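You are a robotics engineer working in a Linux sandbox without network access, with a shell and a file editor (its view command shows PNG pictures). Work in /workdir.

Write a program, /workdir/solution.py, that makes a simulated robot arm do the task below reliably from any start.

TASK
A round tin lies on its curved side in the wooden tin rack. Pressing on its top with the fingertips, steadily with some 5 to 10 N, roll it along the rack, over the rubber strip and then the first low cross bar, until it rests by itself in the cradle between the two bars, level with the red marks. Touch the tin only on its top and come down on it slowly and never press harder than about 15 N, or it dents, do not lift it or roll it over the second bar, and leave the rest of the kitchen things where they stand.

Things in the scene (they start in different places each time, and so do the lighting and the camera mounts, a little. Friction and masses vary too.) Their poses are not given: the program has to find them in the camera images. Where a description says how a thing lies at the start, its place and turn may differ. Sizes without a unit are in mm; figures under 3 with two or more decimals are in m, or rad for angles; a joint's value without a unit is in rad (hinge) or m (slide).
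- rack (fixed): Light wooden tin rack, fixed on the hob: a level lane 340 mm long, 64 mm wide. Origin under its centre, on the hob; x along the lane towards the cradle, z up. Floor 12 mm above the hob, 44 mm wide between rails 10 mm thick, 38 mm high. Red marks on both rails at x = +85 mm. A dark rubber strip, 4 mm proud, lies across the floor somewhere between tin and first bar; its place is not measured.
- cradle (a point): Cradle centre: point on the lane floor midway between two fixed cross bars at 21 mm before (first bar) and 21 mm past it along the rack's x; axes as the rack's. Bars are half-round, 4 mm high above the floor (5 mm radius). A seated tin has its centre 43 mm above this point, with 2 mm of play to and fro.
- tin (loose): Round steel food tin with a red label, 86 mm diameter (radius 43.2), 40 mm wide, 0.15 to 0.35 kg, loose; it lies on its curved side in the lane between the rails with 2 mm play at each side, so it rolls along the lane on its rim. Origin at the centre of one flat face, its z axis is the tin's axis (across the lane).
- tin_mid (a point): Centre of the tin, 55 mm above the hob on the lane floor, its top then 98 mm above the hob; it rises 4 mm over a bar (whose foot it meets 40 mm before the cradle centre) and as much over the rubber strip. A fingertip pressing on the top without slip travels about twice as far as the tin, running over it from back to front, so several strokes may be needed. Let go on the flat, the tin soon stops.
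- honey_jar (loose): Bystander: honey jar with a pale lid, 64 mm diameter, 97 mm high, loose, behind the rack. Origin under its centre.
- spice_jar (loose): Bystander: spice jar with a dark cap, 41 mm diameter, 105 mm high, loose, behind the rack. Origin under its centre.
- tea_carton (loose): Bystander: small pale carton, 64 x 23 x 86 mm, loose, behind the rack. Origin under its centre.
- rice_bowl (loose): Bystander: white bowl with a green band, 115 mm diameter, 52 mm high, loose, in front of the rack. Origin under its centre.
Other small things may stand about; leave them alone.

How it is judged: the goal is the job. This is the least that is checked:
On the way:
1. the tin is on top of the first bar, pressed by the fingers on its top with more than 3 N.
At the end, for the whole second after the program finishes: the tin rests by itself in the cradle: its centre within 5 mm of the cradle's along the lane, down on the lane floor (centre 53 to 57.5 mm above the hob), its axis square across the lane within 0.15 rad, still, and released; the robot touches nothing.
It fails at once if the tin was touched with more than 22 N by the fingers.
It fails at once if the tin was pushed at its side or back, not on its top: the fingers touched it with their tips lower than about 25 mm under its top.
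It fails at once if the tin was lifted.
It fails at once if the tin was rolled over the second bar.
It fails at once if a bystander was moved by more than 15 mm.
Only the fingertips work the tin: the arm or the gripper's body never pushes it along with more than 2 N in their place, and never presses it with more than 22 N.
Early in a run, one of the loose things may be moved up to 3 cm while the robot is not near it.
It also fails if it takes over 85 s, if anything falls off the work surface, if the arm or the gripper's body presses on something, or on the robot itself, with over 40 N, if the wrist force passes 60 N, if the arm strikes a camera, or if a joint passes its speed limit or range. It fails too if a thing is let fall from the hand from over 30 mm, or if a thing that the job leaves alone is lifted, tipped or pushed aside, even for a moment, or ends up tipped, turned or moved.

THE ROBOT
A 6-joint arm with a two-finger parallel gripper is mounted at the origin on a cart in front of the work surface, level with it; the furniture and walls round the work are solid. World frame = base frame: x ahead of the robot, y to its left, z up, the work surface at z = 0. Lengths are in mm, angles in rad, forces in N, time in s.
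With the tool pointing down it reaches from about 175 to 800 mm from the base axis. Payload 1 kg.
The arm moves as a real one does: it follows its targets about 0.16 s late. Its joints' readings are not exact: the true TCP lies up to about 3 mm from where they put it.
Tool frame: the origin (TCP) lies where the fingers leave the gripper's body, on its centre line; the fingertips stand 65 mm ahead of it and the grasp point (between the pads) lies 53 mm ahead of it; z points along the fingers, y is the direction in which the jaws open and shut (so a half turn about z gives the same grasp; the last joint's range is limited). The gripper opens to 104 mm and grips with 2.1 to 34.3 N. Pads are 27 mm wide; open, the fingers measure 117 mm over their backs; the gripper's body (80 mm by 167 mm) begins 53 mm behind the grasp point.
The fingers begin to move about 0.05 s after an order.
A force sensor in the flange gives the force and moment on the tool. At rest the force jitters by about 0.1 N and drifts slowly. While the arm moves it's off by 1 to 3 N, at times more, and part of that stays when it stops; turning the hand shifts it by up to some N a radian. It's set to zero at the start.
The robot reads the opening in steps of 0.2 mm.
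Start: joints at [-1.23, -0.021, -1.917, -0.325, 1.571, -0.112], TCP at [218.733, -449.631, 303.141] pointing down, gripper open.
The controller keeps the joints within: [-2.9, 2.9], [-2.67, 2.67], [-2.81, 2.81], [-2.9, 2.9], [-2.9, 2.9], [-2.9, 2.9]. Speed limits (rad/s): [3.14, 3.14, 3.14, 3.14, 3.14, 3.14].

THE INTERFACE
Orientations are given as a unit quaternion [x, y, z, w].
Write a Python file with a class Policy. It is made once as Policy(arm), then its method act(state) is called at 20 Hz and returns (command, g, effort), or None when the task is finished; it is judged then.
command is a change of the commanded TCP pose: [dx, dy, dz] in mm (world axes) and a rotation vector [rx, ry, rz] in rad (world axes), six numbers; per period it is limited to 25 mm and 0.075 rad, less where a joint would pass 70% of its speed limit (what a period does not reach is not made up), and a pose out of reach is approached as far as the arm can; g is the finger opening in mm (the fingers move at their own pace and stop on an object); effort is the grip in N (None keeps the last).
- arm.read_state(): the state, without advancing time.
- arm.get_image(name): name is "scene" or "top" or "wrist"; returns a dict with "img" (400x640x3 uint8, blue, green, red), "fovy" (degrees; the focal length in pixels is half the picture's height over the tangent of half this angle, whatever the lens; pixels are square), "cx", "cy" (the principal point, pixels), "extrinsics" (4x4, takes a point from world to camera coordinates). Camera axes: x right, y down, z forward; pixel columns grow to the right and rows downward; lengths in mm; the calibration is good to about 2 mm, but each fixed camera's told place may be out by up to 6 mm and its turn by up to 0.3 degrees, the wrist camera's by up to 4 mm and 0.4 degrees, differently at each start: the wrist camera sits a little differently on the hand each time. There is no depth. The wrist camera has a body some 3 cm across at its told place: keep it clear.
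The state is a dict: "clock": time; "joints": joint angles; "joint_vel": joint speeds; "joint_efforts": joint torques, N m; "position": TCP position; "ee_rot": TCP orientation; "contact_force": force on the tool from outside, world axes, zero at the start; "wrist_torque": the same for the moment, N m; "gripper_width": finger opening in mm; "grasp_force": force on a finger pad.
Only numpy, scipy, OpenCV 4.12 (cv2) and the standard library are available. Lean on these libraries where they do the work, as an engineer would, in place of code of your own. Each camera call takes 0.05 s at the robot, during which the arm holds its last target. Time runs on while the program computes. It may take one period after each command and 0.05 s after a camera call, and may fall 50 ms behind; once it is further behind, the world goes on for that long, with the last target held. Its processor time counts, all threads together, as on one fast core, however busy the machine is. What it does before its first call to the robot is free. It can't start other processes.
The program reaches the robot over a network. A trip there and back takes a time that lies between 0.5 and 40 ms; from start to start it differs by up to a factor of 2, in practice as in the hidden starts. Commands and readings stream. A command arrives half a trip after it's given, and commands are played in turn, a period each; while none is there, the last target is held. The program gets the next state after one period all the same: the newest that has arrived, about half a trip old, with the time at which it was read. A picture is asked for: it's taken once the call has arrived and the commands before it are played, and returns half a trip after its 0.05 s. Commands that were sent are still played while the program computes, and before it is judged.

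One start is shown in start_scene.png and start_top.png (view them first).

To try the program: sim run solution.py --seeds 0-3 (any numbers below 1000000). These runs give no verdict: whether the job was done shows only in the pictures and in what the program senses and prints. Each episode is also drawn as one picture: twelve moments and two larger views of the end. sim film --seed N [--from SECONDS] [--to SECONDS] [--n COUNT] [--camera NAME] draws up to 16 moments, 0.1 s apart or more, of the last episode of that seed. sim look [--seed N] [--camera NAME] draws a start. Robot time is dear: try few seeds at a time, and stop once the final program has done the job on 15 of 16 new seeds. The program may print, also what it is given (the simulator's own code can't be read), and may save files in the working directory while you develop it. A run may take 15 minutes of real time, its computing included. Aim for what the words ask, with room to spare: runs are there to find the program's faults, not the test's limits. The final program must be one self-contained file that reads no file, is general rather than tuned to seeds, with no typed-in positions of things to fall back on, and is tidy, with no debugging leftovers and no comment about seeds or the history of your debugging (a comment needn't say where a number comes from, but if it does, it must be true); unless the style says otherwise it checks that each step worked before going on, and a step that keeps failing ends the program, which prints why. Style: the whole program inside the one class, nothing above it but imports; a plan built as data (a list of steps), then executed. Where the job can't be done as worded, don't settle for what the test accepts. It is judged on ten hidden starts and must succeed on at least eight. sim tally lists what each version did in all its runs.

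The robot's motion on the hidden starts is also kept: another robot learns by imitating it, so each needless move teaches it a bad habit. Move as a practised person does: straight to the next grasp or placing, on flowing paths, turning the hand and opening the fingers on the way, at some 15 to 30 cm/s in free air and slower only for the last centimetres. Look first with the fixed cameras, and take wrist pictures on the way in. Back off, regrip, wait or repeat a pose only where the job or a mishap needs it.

View /workdir/start_scene.png

View /workdir/start_top.png

```bash
cd /workdir; ls -la; sim --help; python3 -c "import sys,numpy,scipy,cv2;print(sys.version,numpy.__version__,scipy.__version__,cv2.__version__)"; nproc
```

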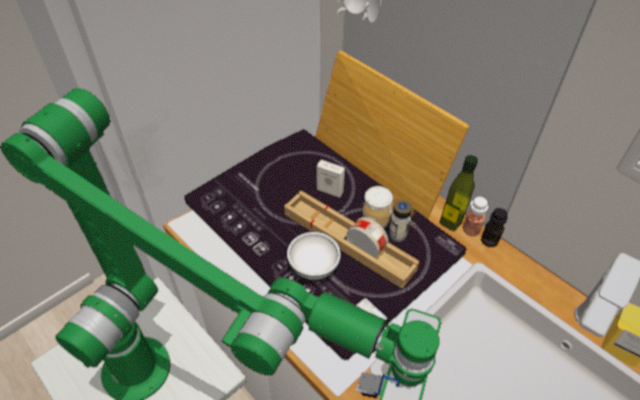

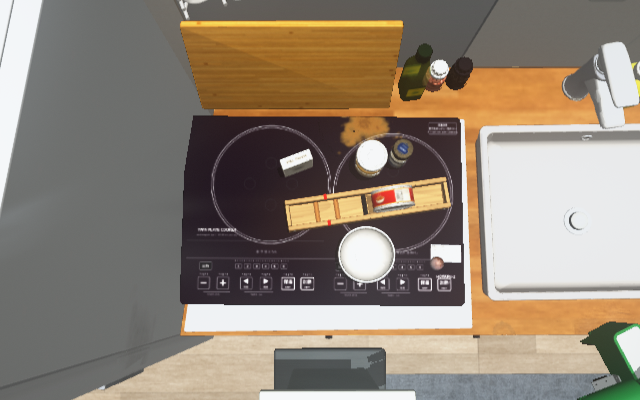

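```text
total 684
drwxr-xr-x  3 agent agent   4096 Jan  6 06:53 .
drwxr-xr-x 23 root  root    4096 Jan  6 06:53 ..
drwxr-xr-x  2 agent agent   4096 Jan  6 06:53 pics
-rw-r--r--  1 agent agent 406237 Jan  1  1970 start_scene.png
-rw-r--r--  1 agent agent 276782 Jan  1  1970 start_top.png
usage: sim [-h] {run,look,film,tally} ...

positional arguments:
  {run,look,film,tally}

options:
  -h, --help            show this help message and exit
3.13.15 (main, Aug  5 2026, 12:25:43) [GCC 15.3.0] 2.3.5 1.16.1 4.12.0
4
```

```bash
cd /workdir; for c in run look film tally; do sim $c --help; done; ls pics; for s in 1 2 3 4 5 6; do sim look --seed $s --camera top; done; sim look --seed 1 --camera wrist; ls pics
```

```text
usage: sim run [-h] [--seeds SEEDS] [--film] program

positional arguments:
  program

options:
  -h, --help     show this help message and exit
  --seeds SEEDS
  --film
usage: sim look [-h] [--seed SEED] [--camera CAMERA]

options:
  -h, --help       show this help message and exit
  --seed SEED
  --camera CAMERA
usage: sim film [-h] [--seed SEED] [--from START] [--to STOP] [--n N]
                [--camera CAMERA]

options:
  -h, --help       show this help message and exit
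  --seed SEED
  --from START
  --to STOP
  --n N
  --camera CAMERA
usage: sim tally [-h] [program]

positional arguments:
  program

options:
  -h, --help  show this help message and exit
picture: /workdir/pics/look_1.png
picture: /workdir/pics/look_2.png
picture: /workdir/pics/look_3.png
picture: /workdir/pics/look_4.png
picture: /workdir/pics/look_5.png
picture: /workdir/pics/look_6.png
picture: /workdir/pics/look_7.png
look_1.png
look_2.png
look_3.png
look_4.png
look_5.png
look_6.png
look_7.png
```

```bash
cd /workdir; python3 -c "
import cv2,numpy as np
im=[cv2.imread(f'pics/look_{i}.png') for i in range(1,8)]
print([i.shape for i in im])
cv2.imwrite('m.png',np.vstack([np.hstack(im[0:2]),np.hstack(im[2:4]),np.hstack(im[4:6])]))"
```

View /workdir/m.png

View /workdir/pics/look_7.png

```text
[(400, 640, 3), (400, 640, 3), (400, 640, 3), (400, 640, 3), (400, 640, 3), (400, 640, 3), (400, 640, 3)]
```

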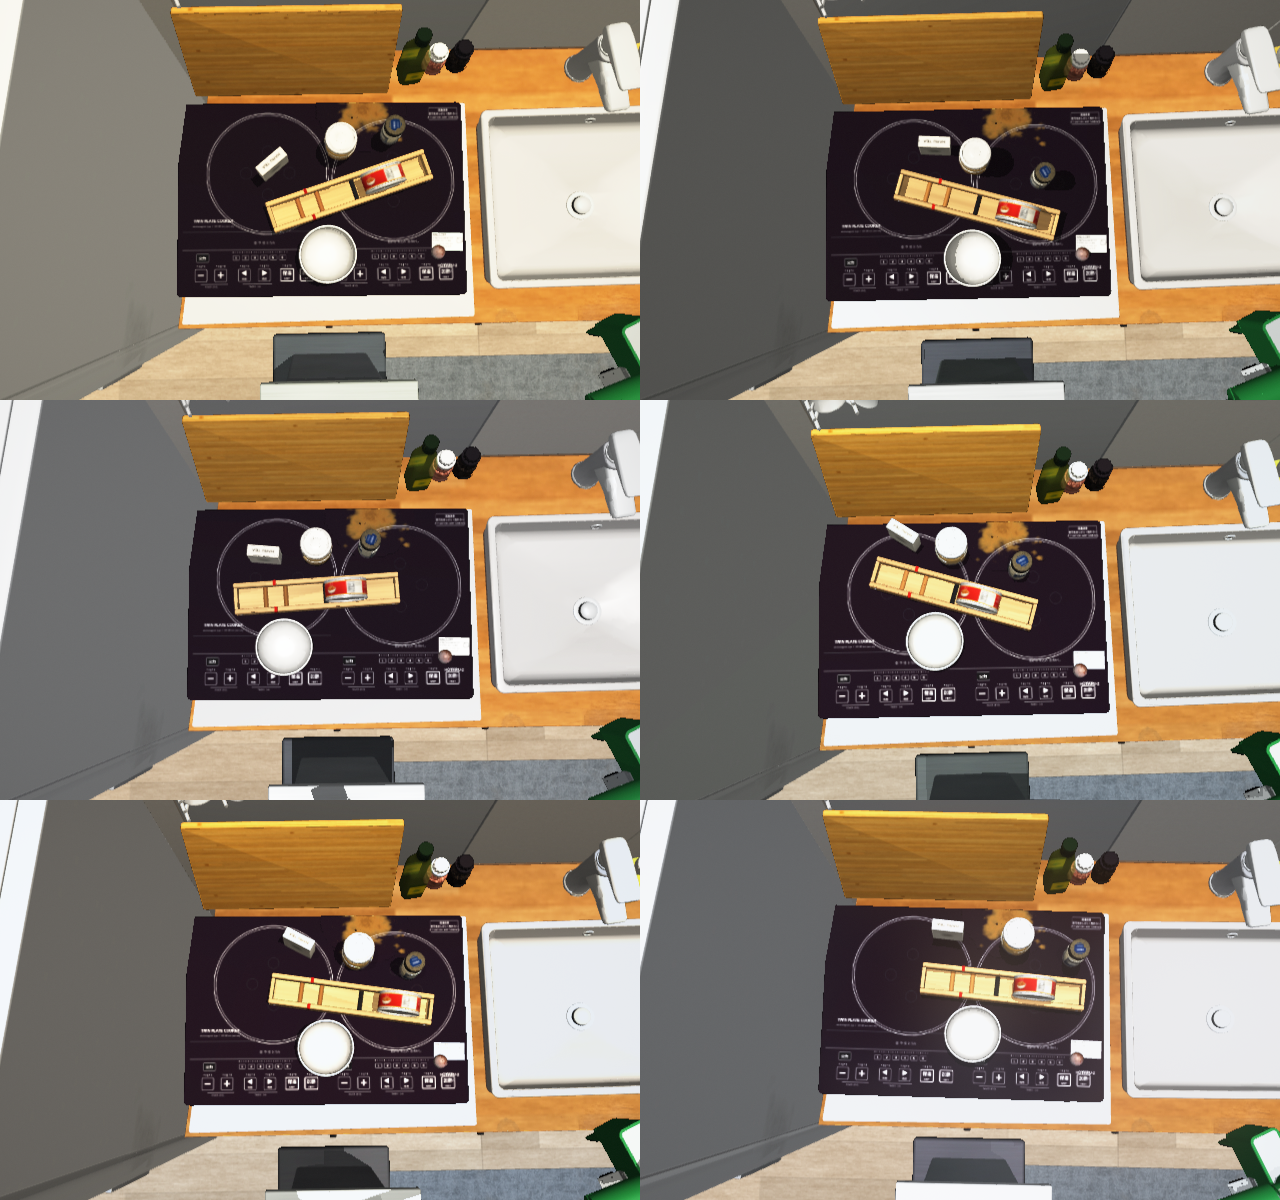

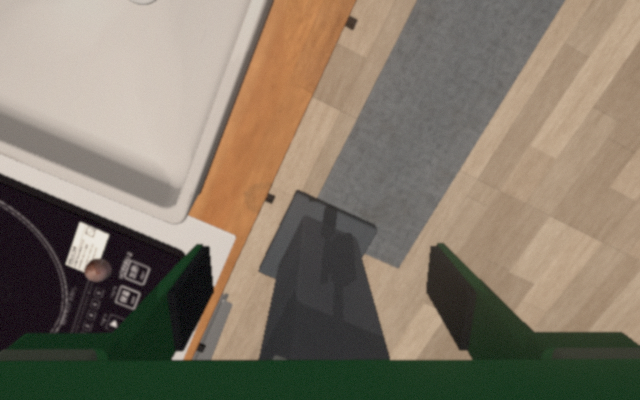

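```bash
cd /workdir; mkdir -p data; cat > cap.py <<'E'
import numpy as np, pickle, time, os
class Policy:
    def __init__(s, arm): s.arm=arm
    def act(s, st):
        d={n:s.arm.get_image(n) for n in ("top","scene","wrist")}
        d['state']=st
        k=len(os.listdir('/workdir/data'))
        pickle.dump(d,open(f'/workdir/data/cap_{time.time():.3f}_{os.getpid()}.pkl','wb'))
        np.set_printoptions(precision=3,suppress=True)
        print(st)
        for n in ("top","scene","wrist"):
            print(n,{k:v for k,v in d[n].items() if k!='img'}, np.linalg.inv(d[n]['extrinsics'])[:3,3])
        return None
E
time sim run cap.py --seeds 1-6 | cut -c1-900 | head -80; ls data
```

```text
seed 1: ran (1.5 s)
  peaks (forces smoothed over 0.04 s; joint_speed as a share of its limit): {'wrist_N': 0.01, 'joint_speed': 0.0}
  printed:
    {'clock': 0.0, 'joints': array([-1.23 , -0.021, -1.92 , -0.32 ,  1.572, -0.112]), 'joint_vel': array([-0.   , -0.   , -0.001,  0.   ,  0.001,  0.001]), 'joint_efforts': array([  0.03 , -10.486,   9.111,  -1.834,   0.026,   0.027]), 'position': array([ 218.314, -448.   ,  300.425]), 'ee_rot': array([ 0.848, -0.53 , -0.003, -0.003]), 'contact_force': array([0., 0., 0.]), 'wrist_torque': array([0.014, 0.009, 0.005]), 'grasp_force': 0.0, 'gripper_width': 103.66799999999999}
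    top {'fovy': 33.54966853668243, 'cx': 317.46177707658103, 'cy': 197.88066657958635, 'extrinsics': array([[  -0.019,   -1.   ,    0.005,   52.899],
           [  -0.995,    0.019,   -0.103,  515.667],
           [   0.103,   -0.007,   -0.995, 1317.826],
           [   0.   ,    0.   ,    0.   ,    1.   ]])} [ 378.347   51.95  1363.646]
    scene {'fovy': 40.78258592965929, 'cx': 309.5019220247889, 'cy': 199.28240425560182, 'extrinsics': array([[   0.717,   -0.697,   -0.003, -359.093],
           [  -0.517,   -0.529,   -0.673,  358.044],
           [   0.467,    0.484,   -0.74 , 1021.501],
           [   0.   ,    0.   ,    0.   ,    1.   ]])} [ -34.938 -555.46   995.415]
    wrist {'fovy': 61.19013434321553, 'cx': 314.68160075602435, 'cy': 198.24493509165873, 'extrinsics': array([[ -0.899,  -0.438,  -0.002,   5.864],
           [ -0.419,   0.858,   0.297, 437.204],
           [ -0.129,   0.267,  -0.955, 537.379],
           [  0.   ,   0.   ,   0.   ,   1.   ]])} [ 257.394 -516.323  383.558]
seed 2: ran (1.54 s)
  peaks (forces smoothed over 0.04 s; joint_speed as a share of its limit): {'wrist_N': 0.01, 'joint_speed': 0.0}
  printed:
    {'clock': 0.0, 'joints': array([-1.23 , -0.021, -1.92 , -0.32 ,  1.572, -0.112]), 'joint_vel': array([-0.   , -0.001,  0.   ,  0.   ,  0.   , -0.   ]), 'joint_efforts': array([  0.024, -10.512,   9.096,  -1.839,  -0.004,  -0.021]), 'position': array([ 218.316, -448.   ,  300.425]), 'ee_rot': array([ 0.848, -0.53 , -0.003, -0.003]), 'contact_force': array([0., 0., 0.]), 'wrist_torque': array([-0.   ,  0.002,  0.002]), 'grasp_force': 0.0, 'gripper_width': 103.66799999999999}
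    top {'fovy': 33.54966853668243, 'cx': 317.46177707658103, 'cy': 197.88066657958635, 'extrinsics': array([[  -0.029,   -1.   ,   -0.006,   64.089],
           [  -0.992,    0.03 ,   -0.124,  532.332],
           [   0.124,    0.003,   -0.992, 1336.613],
           [   0.   ,    0.   ,    0.   ,    1.   ]])} [ 364.619   44.425 1392.515]
    scene {'fovy': 40.78258592965929, 'cx': 309.5019220247889, 'cy': 199.28240425560182, 'extrinsics': array([[   0.722,   -0.692,    0.002, -358.595],
           [  -0.515,   -0.54 ,   -0.666,  328.287],
           [   0.462,    0.48 ,   -0.746, 1048.364],
           [   0.   ,    0.   ,    0.   ,    1.   ]])} [ -55.774 -574.145 1001.338]
    wrist {'fovy': 61.19013434321553, 'cx': 314.68160075602435, 'cy': 198.24493509165873, 'extrinsics': array([[ -0.899,  -0.438,  -0.002,   5.858],
           [ -0.419,   0.858,   0.297, 437.204],
           [ -0.129,   0.267,  -0.955, 537.381],
           [  0.   ,   0.   ,   0.   ,   1.   ]])} [ 257.389 -516.325  383.562]
seed 3: ran (1.53 s)
  peaks (forces smoothed over 0.04 s; joint_speed as a share of its limit): {'wrist_N': 0.01, 'joint_speed': 0.0}
  printed:
    {'clock': 0.0, 'joints': array([-1.23 , -0.021, -1.92 , -0.32 ,  1.572, -0.112]), 'joint_vel': array([-0.   , -0.   , -0.   ,  0.001, -0.   , -0.   ]), 'joint_efforts': array([ -0.001, -10.555,   9.089,  -1.807,   0.01 ,  -0.004]), 'position': array([ 218.315, -447.999,  300.424]), 'ee_rot': array([ 0.848, -0.53 , -0.003, -0.003]), 'contact_force': array([0., 0., 0.]), 'wrist_torque': array([-0.011,  0.002,  0.008]), 'grasp_force': 0.0, 'gripper_width': 103.66799999999999}
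    top {'fovy': 33.54966853668243, 'cx': 317.46177707658103, 'cy': 197.88066657958635, 'extrinsics': array([[  -0.012,   -1.   ,   -0.004,   54.304],
           [  -0.994,    0.013,   -0.11 ,  529.899],
           [   0.11 ,    0.003,   -0.994, 1336.96 ],
           [   0.   ,    0.   ,    0.   ,    1.   ]])} [ 379.869   43.999 1387.432]
    scene {'fovy': 40.78258592965929, 'cx': 309.5019220247889, 'cy': 199.28240425560182, 'extrinsics': array([[   0.747,   -0.665,    0.019, -358.727],
           [  -0.484,   -0.563,   -0.67 ,  335.242],
           [   0.456,    0.491,   -0.742, 1043.394],
           [   0.   ,    0.   ,    0.   ,    1.   ]])} [ -46.221 -562.469 1005.602]
    wrist {'fovy': 61.19013434321553, 'cx': 314.68160075602435, 'cy': 198.24493509165873, 'extrinsics': array([[ -0.899,  -0.438,  -0.002,   5.866],
           [ -0.419,   0.858,   0.297, 437.204],
           [ -0.129,   0.267,  -0.955, 537.378],
           [  0.   ,   0.   ,   0.   ,   1.   ]])} [ 257.395 -516.321  383.559]
seed 4: ran (1.51 s)
  peaks (forces smoothed over 0.04 s; joint_speed as a share of its limit): {'wrist_N': 0.01, 'joint_speed': 0.0}
  printed:
    {'clock': 0.0, 'joints': array([-1.23 , -0.021, -1.92 , -0.32 ,  1.572, -0.112]), 'joint_vel': array([-0., -0., -0., -0., -0.,  0.]), 'joint_efforts': array([  0.019, -10.535,   9.089,  -1.828,  -0.03 ,  -0.016]), 'position': array([ 218.314, -448.   ,  300.424]), 'ee_rot': array([ 0.848, -0.53 , -0.003, -0.003]), 'contact_force': array([0., 0., 0.]), 'wrist_torque': array([ 0.002, -0.004,  0.017]), 'grasp_force': 0.0, 'gripper_width': 103.66799999999999}
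    top {'fovy': 33.54966853668243, 'cx': 317.46177707658103, 'cy': 197.88066657958635, 'extrinsics': array([[  -0.033,   -0.999,    0.005,   56.263],
           [  -0.991,    0.032,   -0.129,  551.555],
           [   0.129,   -0.009,   -0.992, 1300.081],
           [   0.   ,    0.   ,    0.   ,    1.   ]])} [ 380.537   50.157 1360.244]
    scene {'fovy': 40.78258592965929, 'cx': 309.5019220247889, 'cy': 199.28240425560182, 'extrinsics': array([[   0.717,   -0.697,    0.003, -358.654],
           [  -0.527,   -0.545,   -0.652,  342.077],
           [   0.456,    0.466,   -0.758, 1046.273],
           [   0.   ,    0.   ,    0.   ,    1.   ]])} [ -39.732 -551.659 1017.07 ]
    wrist {'fovy': 61.19013434321553, 'cx': 314.68160075602435, 'cy': 198.24493509165873, 'extrinsics': array([[ -0.899,  -0.438,  -0.002,   5.862],
           [ -0.419,   0.858,   0.297, 437.205],
           [ -0.129,   0.267,  -0.955, 537.379],
           [  0.   ,   0.   ,   0.   ,   1.   ]])} [ 257.394 -516.324  383.558]
seed 5: ran (1.55 s)
  peaks (forces smoothed over 0.04 s; joint_speed as a share of its limit): {'wrist_N': 0.01, 'joint_speed': 0.0}
  printed:
    {'clock': 0.0, 'joints': array([-1.23 , -0.021, -1.92 , -0.32 ,  1.572, -0.112]), 'joint_vel': array([ 0.   ,  0.   , -0.001, -0.   ,  0.   ,  0.   ]), 'joint_efforts': array([  0.022, -10.588,   9.059,  -1.814,  -0.038,   0.014]), 'position': array([ 218.315, -448.   ,  300.427]), 'ee_rot': array([ 0.848, -0.53 , -0.003, -0.003]), 'contact_force': array([0., 0., 0.]), 'wrist_torque': array([-0.016, -0.006, -0.001]), 'grasp_force': 0.0, 'gripper_width': 103.66799999999999}
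    top {'fovy': 33.54966853668243, 'cx': 317.46177707658103, 'cy': 197.88066657958635, 'extrinsics': array([[  -0.02 ,   -1.   ,    0.001,   55.362],
           [  -0.991,    0.019,   -0.135,  538.305],
           [   0.135,   -0.004,   -0.991, 1329.847],
           [   0.   ,    0.   ,    0.   ,    1.   ]])} [ 354.956   50.341 1390.252]
    scene {'fovy': 40.78258592965929, 'cx': 309.5019220247889, 'cy': 199.28240425560182, 'extrinsics': array([[   0.702,   -0.712,   -0.009, -348.504],
           [  -0.525,   -0.51 ,   -0.681,  375.682],
           [   0.48 ,    0.483,   -0.732, 1012.789],
           [   0.   ,    0.   ,    0.   ,    1.   ]])} [ -44.206 -546.186  994.013]
    wrist {'fovy': 61.19013434321553, 'cx': 314.68160075602435, 'cy': 198.24493509165873, 'extrinsics': array([[ -0.899,  -0.438,  -0.002,   5.862],
           [ -0.419,   0.858,   0.297, 437.205],
           [ -0.129,   0.267,  -0.955, 537.38 ],
           [  0.   ,   0.   ,   0.   ,   1.   ]])} [ 257.392 -516.323  383.561]
cap_1799218476.417_990.pkl
cap_1799218476.506_992.pkl
cap_1799218476.672_989.pkl
cap_1799218476.795_991.pkl
cap_1799218479.432_1021.pkl
cap_1799218479.611_1024.pkl

real	0m6.981s
user	0m0.032s
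sys	0m0.007s
```

```bash
cd /workdir; cat > v.py <<'E'
import pickle,glob,cv2,numpy as np
from scipy.spatial.transform import Rotation as R
np.set_printoptions(precision=3,suppress=True)
fs=sorted(glob.glob('data/cap*'))
rows=[]
for f in fs[:4]:
    d=pickle.load(open(f,'rb'))
    a=cv2.resize(d['top']['img'][110:270,220:470],None,fx=3.2,fy=3.2,interpolation=cv2.INTER_CUBIC)
    b=cv2.resize(d['scene']['img'][150:310,230:480],None,fx=3.2,fy=3.2,interpolation=cv2.INTER_CUBIC)
    rows.append(np.hstack([a,b]))
cv2.imwrite('m.png',np.vstack(rows[:3]))
st=d['state'];T=np.eye(4);T[:3,:3]=R.from_quat(st['ee_rot']).as_matrix();T[:3,3]=st['position']
print(T);print(np.linalg.inv(T)@np.linalg.inv(d['wrist']['extrinsics']))
E
python3 v.py
```

View /workdir/m.png

```text
[[   0.437   -0.899   -0.002  218.314]
 [  -0.899   -0.437    0.009 -448.   ]
 [  -0.009   -0.002   -1.     300.424]
 [   0.       0.       0.       1.   ]]
[[  0.001  -0.958  -0.288  77.825]
 [  1.      0.      0.001  -5.426]
 [ -0.001  -0.288   0.958 -83.789]
 [  0.      0.      0.      1.   ]]
```

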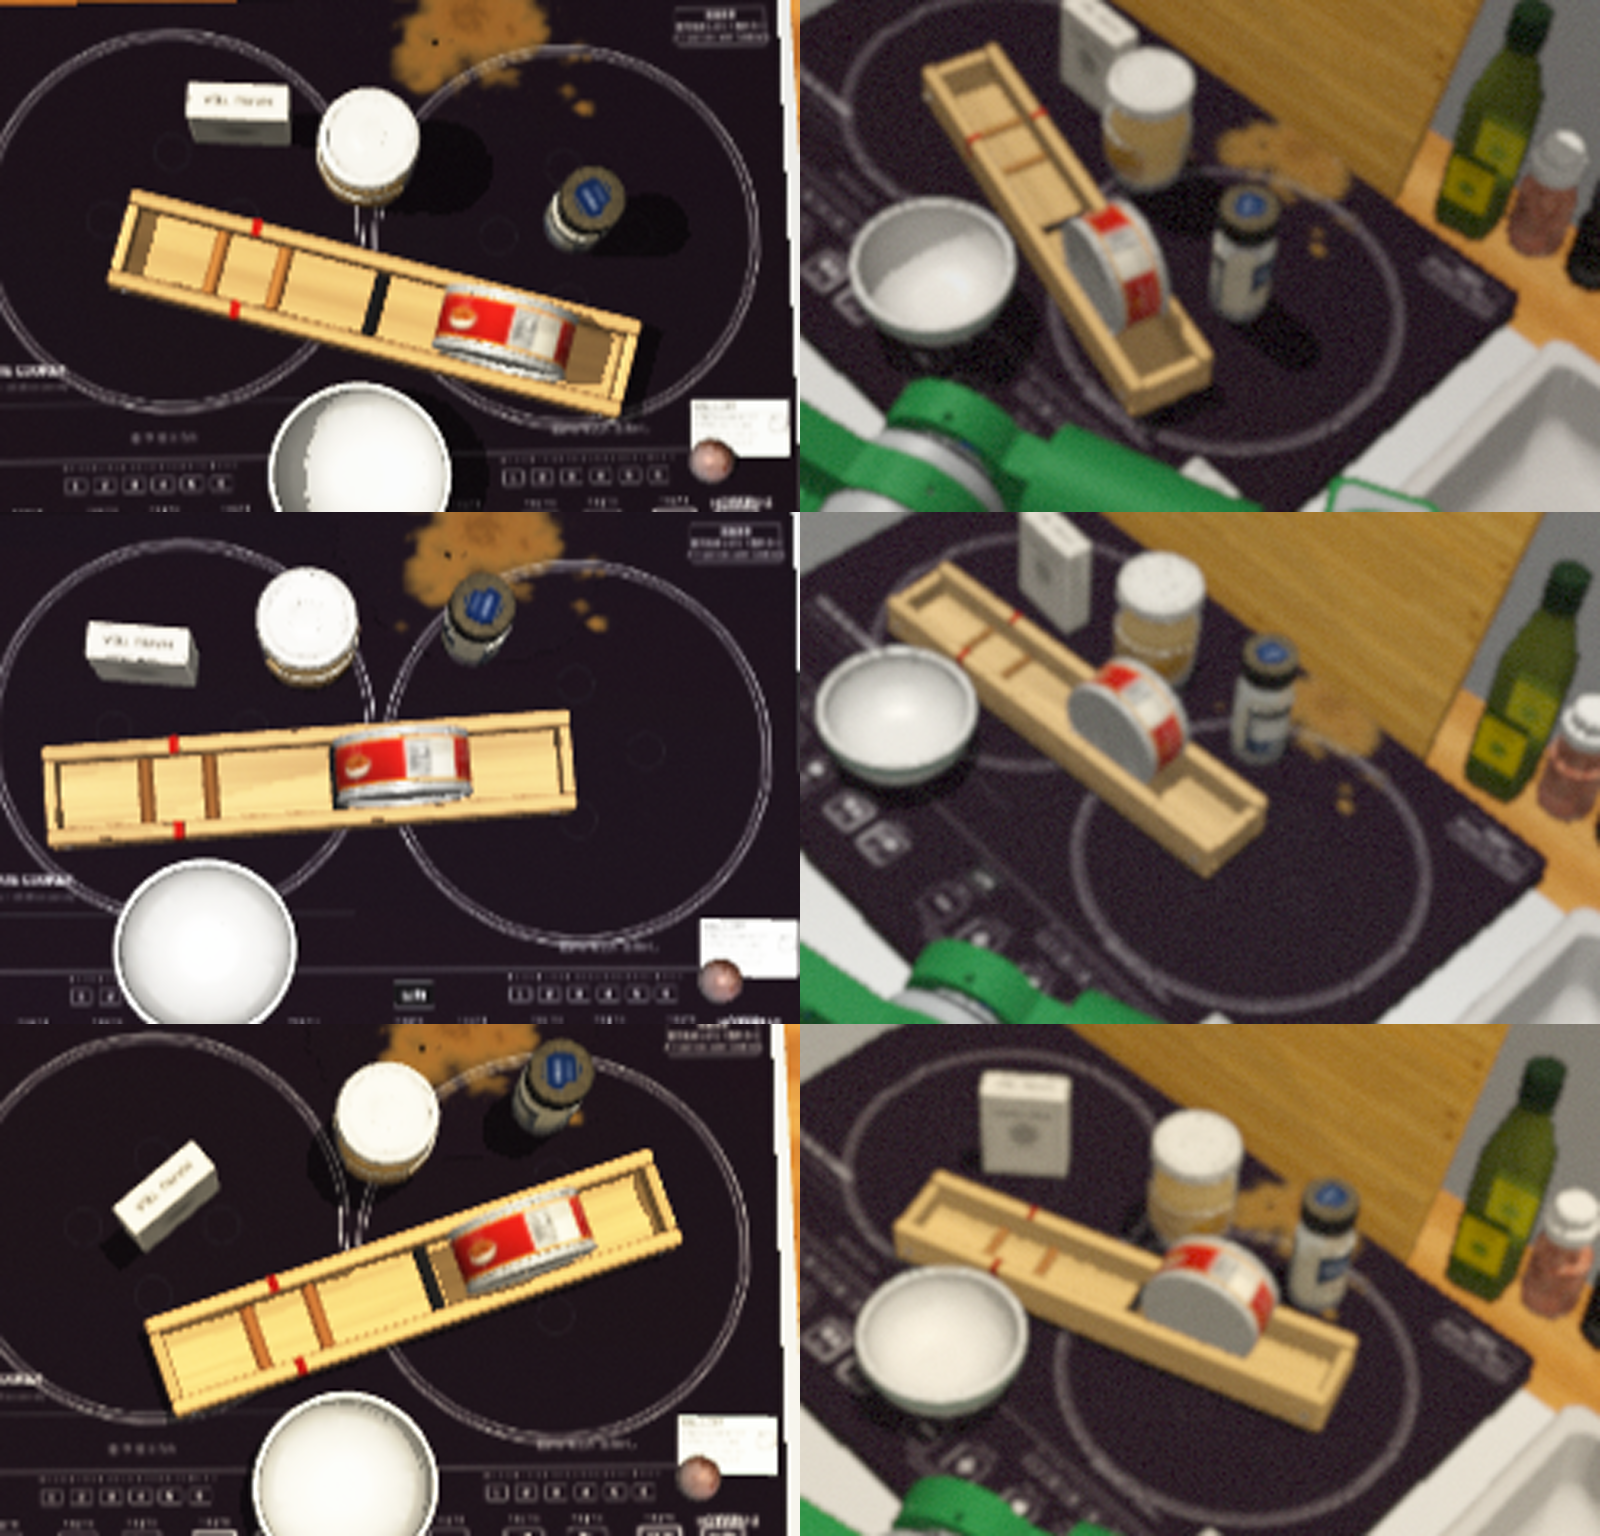

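```bash
cd /workdir; cat > v.py <<'E'
import pickle,glob,cv2,numpy as np
np.set_printoptions(precision=1,suppress=True)
def K(p):
    f=200/np.tan(np.radians(p['fovy']/2));return np.array([[f,0,p['cx']],[0,f,p['cy']],[0,0,1]])
def reds(p):
    im=p['img'].astype(np.float32);b,g,r=im[...,0],im[...,1],im[...,2]
    m=((r-2*g+b*0.8)>0.35*r)&(r>90)&(g<0.55*r)
    n,l,s,c=cv2.connectedComponentsWithStats(m.astype(np.uint8))
    return [(c[i],s[i,4]) for i in range(1,n)]
for f in sorted(glob.glob('data/cap*')):
    d=pickle.load(open(f,'rb'))
    print(f)
    Pa=K(d['top'])@d['top']['extrinsics'][:3];Pb=K(d['scene'])@d['scene']['extrinsics'][:3]
    for a,sa in reds(d['top']):
        for b,sb in reds(d['scene']):
            X=cv2.triangulatePoints(Pa,Pb,a,b)[:,0];X/=X[3]
            e=np.linalg.norm((Pa@X)[:2]/(Pa@X)[2]-a)+np.linalg.norm((Pb@X)[:2]/(Pb@X)[2]-b)
            if e<10 and sa<40 and sb<40:print('  ',a,sa,b,sb,X[:3],round(e,1))
E
python3 v.py; for s in 7 8 9 10 11 12 13 14 15 16 17 18; do sim look --seed $s --camera top >/dev/null; done; python3 -c "
import cv2,numpy as np
im=[cv2.imread(f'pics/look_{i}.png')[60:340,130:530] for i in range(8,20)]
cv2.imwrite('m.png',np.vstack([np.hstack(im[k:k+4]) for k in (0,4,8)]))"
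```

View /workdir/m.png

```text
data/cap_1799218476.417_990.pkl
   [299.9 180.2] 16 [306.  184.3] 3 [569.4  84.6  39.9] 2.1
data/cap_1799218476.506_992.pkl
   [273.9 182. ] 17 [298. 181.] 1 [562.1 135.8  47.9] 0.1
data/cap_1799218476.672_989.pkl
   [400.6 169.8] 31 [373.9 236.6] 28 [ 567.8 -124.1   70.9] 4.9
   [400.6 169.8] 31 [374. 242.] 1 [ 569.9 -126.1   52.2] 4.0
   [304.9 190.3] 15 [302.5 206.5] 2 [533.6  65.8  44.1] 4.4
   [313.6 216.7] 14 [290.  226.5] 2 [480.5  50.1  29. ] 3.1
data/cap_1799218476.795_991.pkl
   [276.3 168.5] 18 [311.3 168.7] 3 [616.  117.7  45.1] 2.6
data/cap_1799218479.432_1021.pkl
   [312.  179.5] 18 [318.5 205. ] 2 [578.1  54.1  44.3] 2.2
   [308.1 206.1] 14 [297. 218.] 1 [522.   64.9  35.8] 0.8
data/cap_1799218479.611_1024.pkl
   [323.  167.5] 18 [330.  202.5] 2 [588.3  27.9  53. ] 0.6
```

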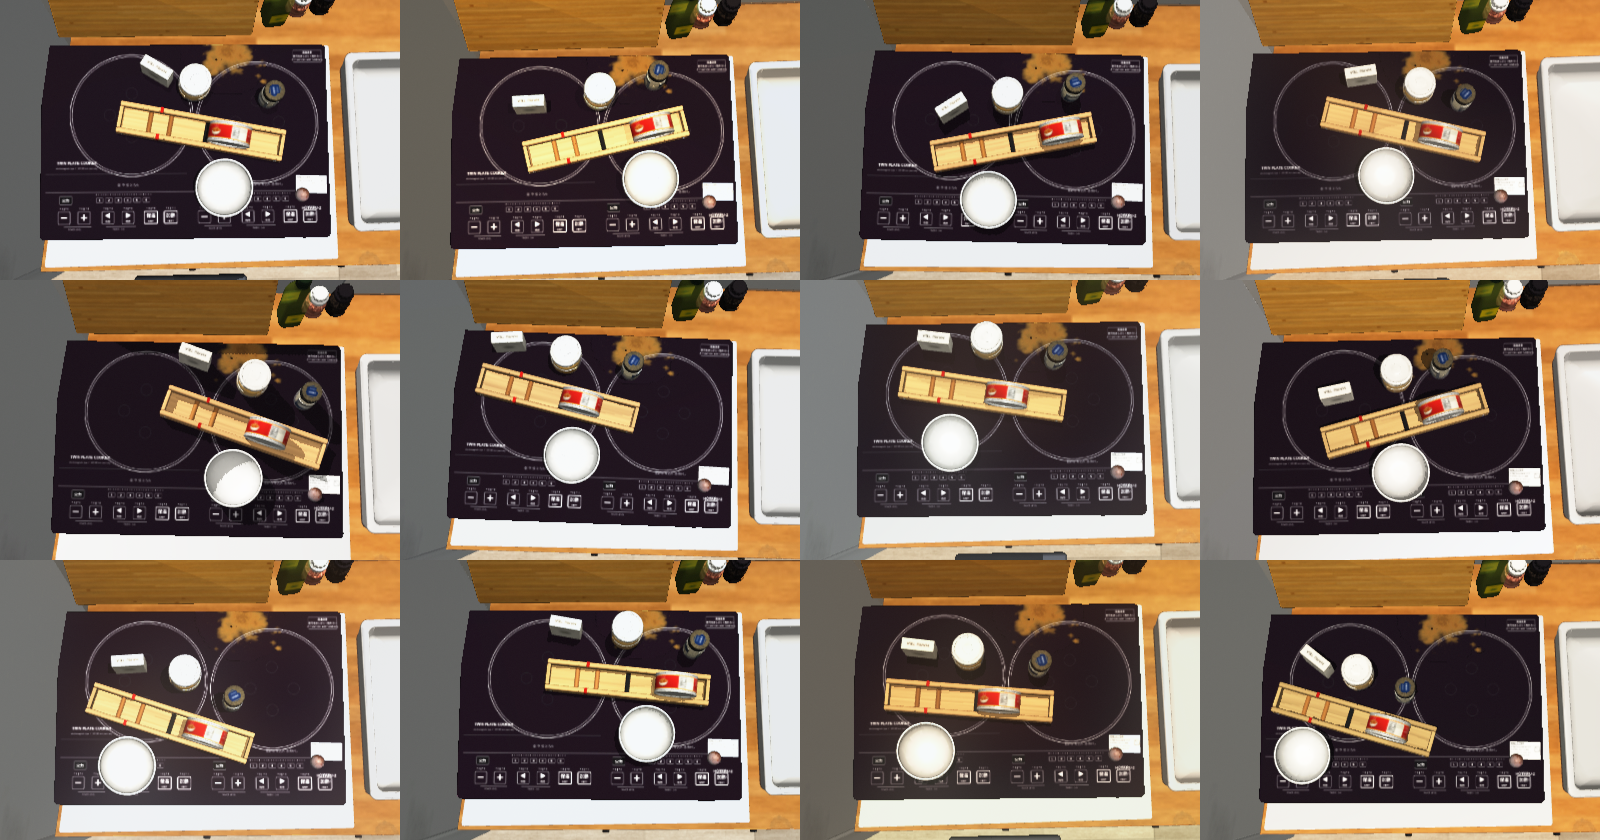

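```bash
cd /workdir; cat > vis.py <<'E'
import numpy as np, cv2, itertools
from scipy import ndimage, optimize
def proj(p):
    f=p['img'].shape[0]/2/np.tan(np.radians(p['fovy']/2))
    return np.array([[f,0,p['cx']],[0,f,p['cy']],[0,0,1]])@np.asarray(p['extrinsics'])[:3]
def frame(x,y,z,yaw):
    c,s=np.cos(yaw),np.sin(yaw)
    return np.array([[c,-s,0,x],[s,c,0,y],[0,0,1,z],[0,0,0,1.]])
def plan_view(p,F,z,xs,ys):
    X,Y=np.meshgrid(xs,ys)
    H=(proj(p)@F)@np.array([[1,0,0],[0,1,0],[0,0,z],[0,0,1.]])
    uv=cv2.perspectiveTransform(np.dstack([X,Y]).astype(np.float32),H)
    return cv2.remap(p['img'],uv,None,cv2.INTER_LINEAR).astype(np.float32)
def wood(im):
    b,g,r=np.moveaxis(im.astype(np.float32),-1,0)
    return np.clip(((g-b)/(g+b+20)-0.04)/0.1,0,1)*np.clip((g/(r+1)-0.45)/0.1,0,1)
def red(im):
    b,g,r=np.moveaxis(im.astype(np.float32),-1,0)
    return (r>90)&(g<0.45*r)&(b<0.45*r)
def find_rack(p):
    H=np.linalg.inv(proj(p)@np.array([[1,0,0],[0,1,0],[0,0,38],[0,0,1.]]))
    n,l,s,c=cv2.connectedComponentsWithStats(red(p['img']).astype(np.uint8))
    c=c[(s[:,4]>=3)&(s[:,4]<50)]
    pts=cv2.perspectiveTransform(c[None],H)[0]
    xs=np.arange(-165,166,5.);best=(0,None,None)
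    for a,b in itertools.permutations(pts,2):
        if abs(np.linalg.norm(a-b)-54)>7: continue
        yaw=np.arctan2(*(a-b)[::-1])-np.pi/2
        for d in np.radians(np.arange(-6,6.1,.5)):
            F=frame(*(a+b)/2,0,yaw+d)@frame(-85,0,0,0)
            w=wood(plan_view(p,F,38,xs,[-38,-29,29,38])).mean(1)
            sc=(w[1]+w[2]-w[0]-w[3])/2
            if sc>best[0]:best=(sc,F,(a+b)/2)
    return best
def find_tin(p,F):
    xs=np.arange(-160,161,1.)
    im=plan_view(p,F,55,xs,np.arange(-14,15,2.))
    t=((1-wood(im))*(im.max(2)>70)).mean(0)
    sc=ndimage.uniform_filter1d(t,87)
    sc=2*sc-ndimage.uniform_filter1d(t,101)*101/87
    return xs[sc.argmax()],sc.max()
if __name__=='__main__':
    import pickle,glob,time
    ps=[pickle.load(open(f,'rb'))['top'] for f in sorted(glob.glob('data/cap*'))]
    ps+=[dict(ps[0],img=cv2.imread(f'pics/look_{i}.png')) for i in range(8,20)]
    out=[]
    for p in ps:
        t=time.time();sc,F,m=find_rack(p);x,q=find_tin(p,F)
        print(round(sc,2),F[:2,3].round(),np.degrees(np.arctan2(F[1,0],F[0,0])).round(1),m.round(),x,round(q,2),round(time.time()-t,3))
        v=plan_view(p,F,55,np.arange(-190,190,.75),np.arange(45,-45,-.75)).astype(np.uint8)
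        for e in(x-43,x+43):cv2.line(v,(int((e+190)/.75),0),(int((e+190)/.75),200),(255,0,0))
        out.append(v)
    cv2.imwrite('m.png',np.vstack([np.hstack(out[k:k+3]) for k in range(0,18,3)]))
E
python3 vis.py
```

View /workdir/m.png

```text
0.99 [521.  10.] 73.9 [544.  91.] -86.0 0.79 0.011
0.98 [541.  50.] 93.9 [535. 135.] -60.0 0.85 0.007
0.99 [530. -21.] 107.7 [505.  60.] -70.0 0.76 0.007
0.94 [565.  46.] 73.6 [589. 128.] -53.0 0.84 0.005
0.95 [538. -24.] 81.6 [550.  60.] -98.0 0.82 0.005
0.9 [555. -54.] 85.2 [562.  31.] -63.0 0.84 0.007
0.95 [549.  22.] 78.6 [566. 106.] -61.0 0.86 0.005
0.98 [533.  12.] 101.7 [516.  95.] -96.0 0.77 0.007
0.98 [526.  -3.] 99.2 [512.  81.] -100.0 0.84 0.007
0.94 [553.  16.] 75.8 [573.  98.] -78.0 0.81 0.01
0.89 [513. -64.] 68.8 [544.  15.] -50.0 0.85 0.006
0.92 [580. 109.] 74.4 [603. 191.] -51.0 0.85 0.006
0.9 [586.  60.] 79.9 [601. 144.] -53.0 0.84 0.006
0.91 [529.  15.] 104.3 [508.  98.] -78.0 0.84 0.005
0.99 [485.  89.] 70.7 [513. 169.] -78.0 0.84 0.005
0.9 [566. -35.] 82.4 [577.  49.] -98.0 0.84 0.005
0.86 [530.  90.] 83.8 [540. 174.] -63.0 0.71 0.006
0.99 [493. 120.] 71.9 [519. 201.] -74.0 0.81 0.006
```

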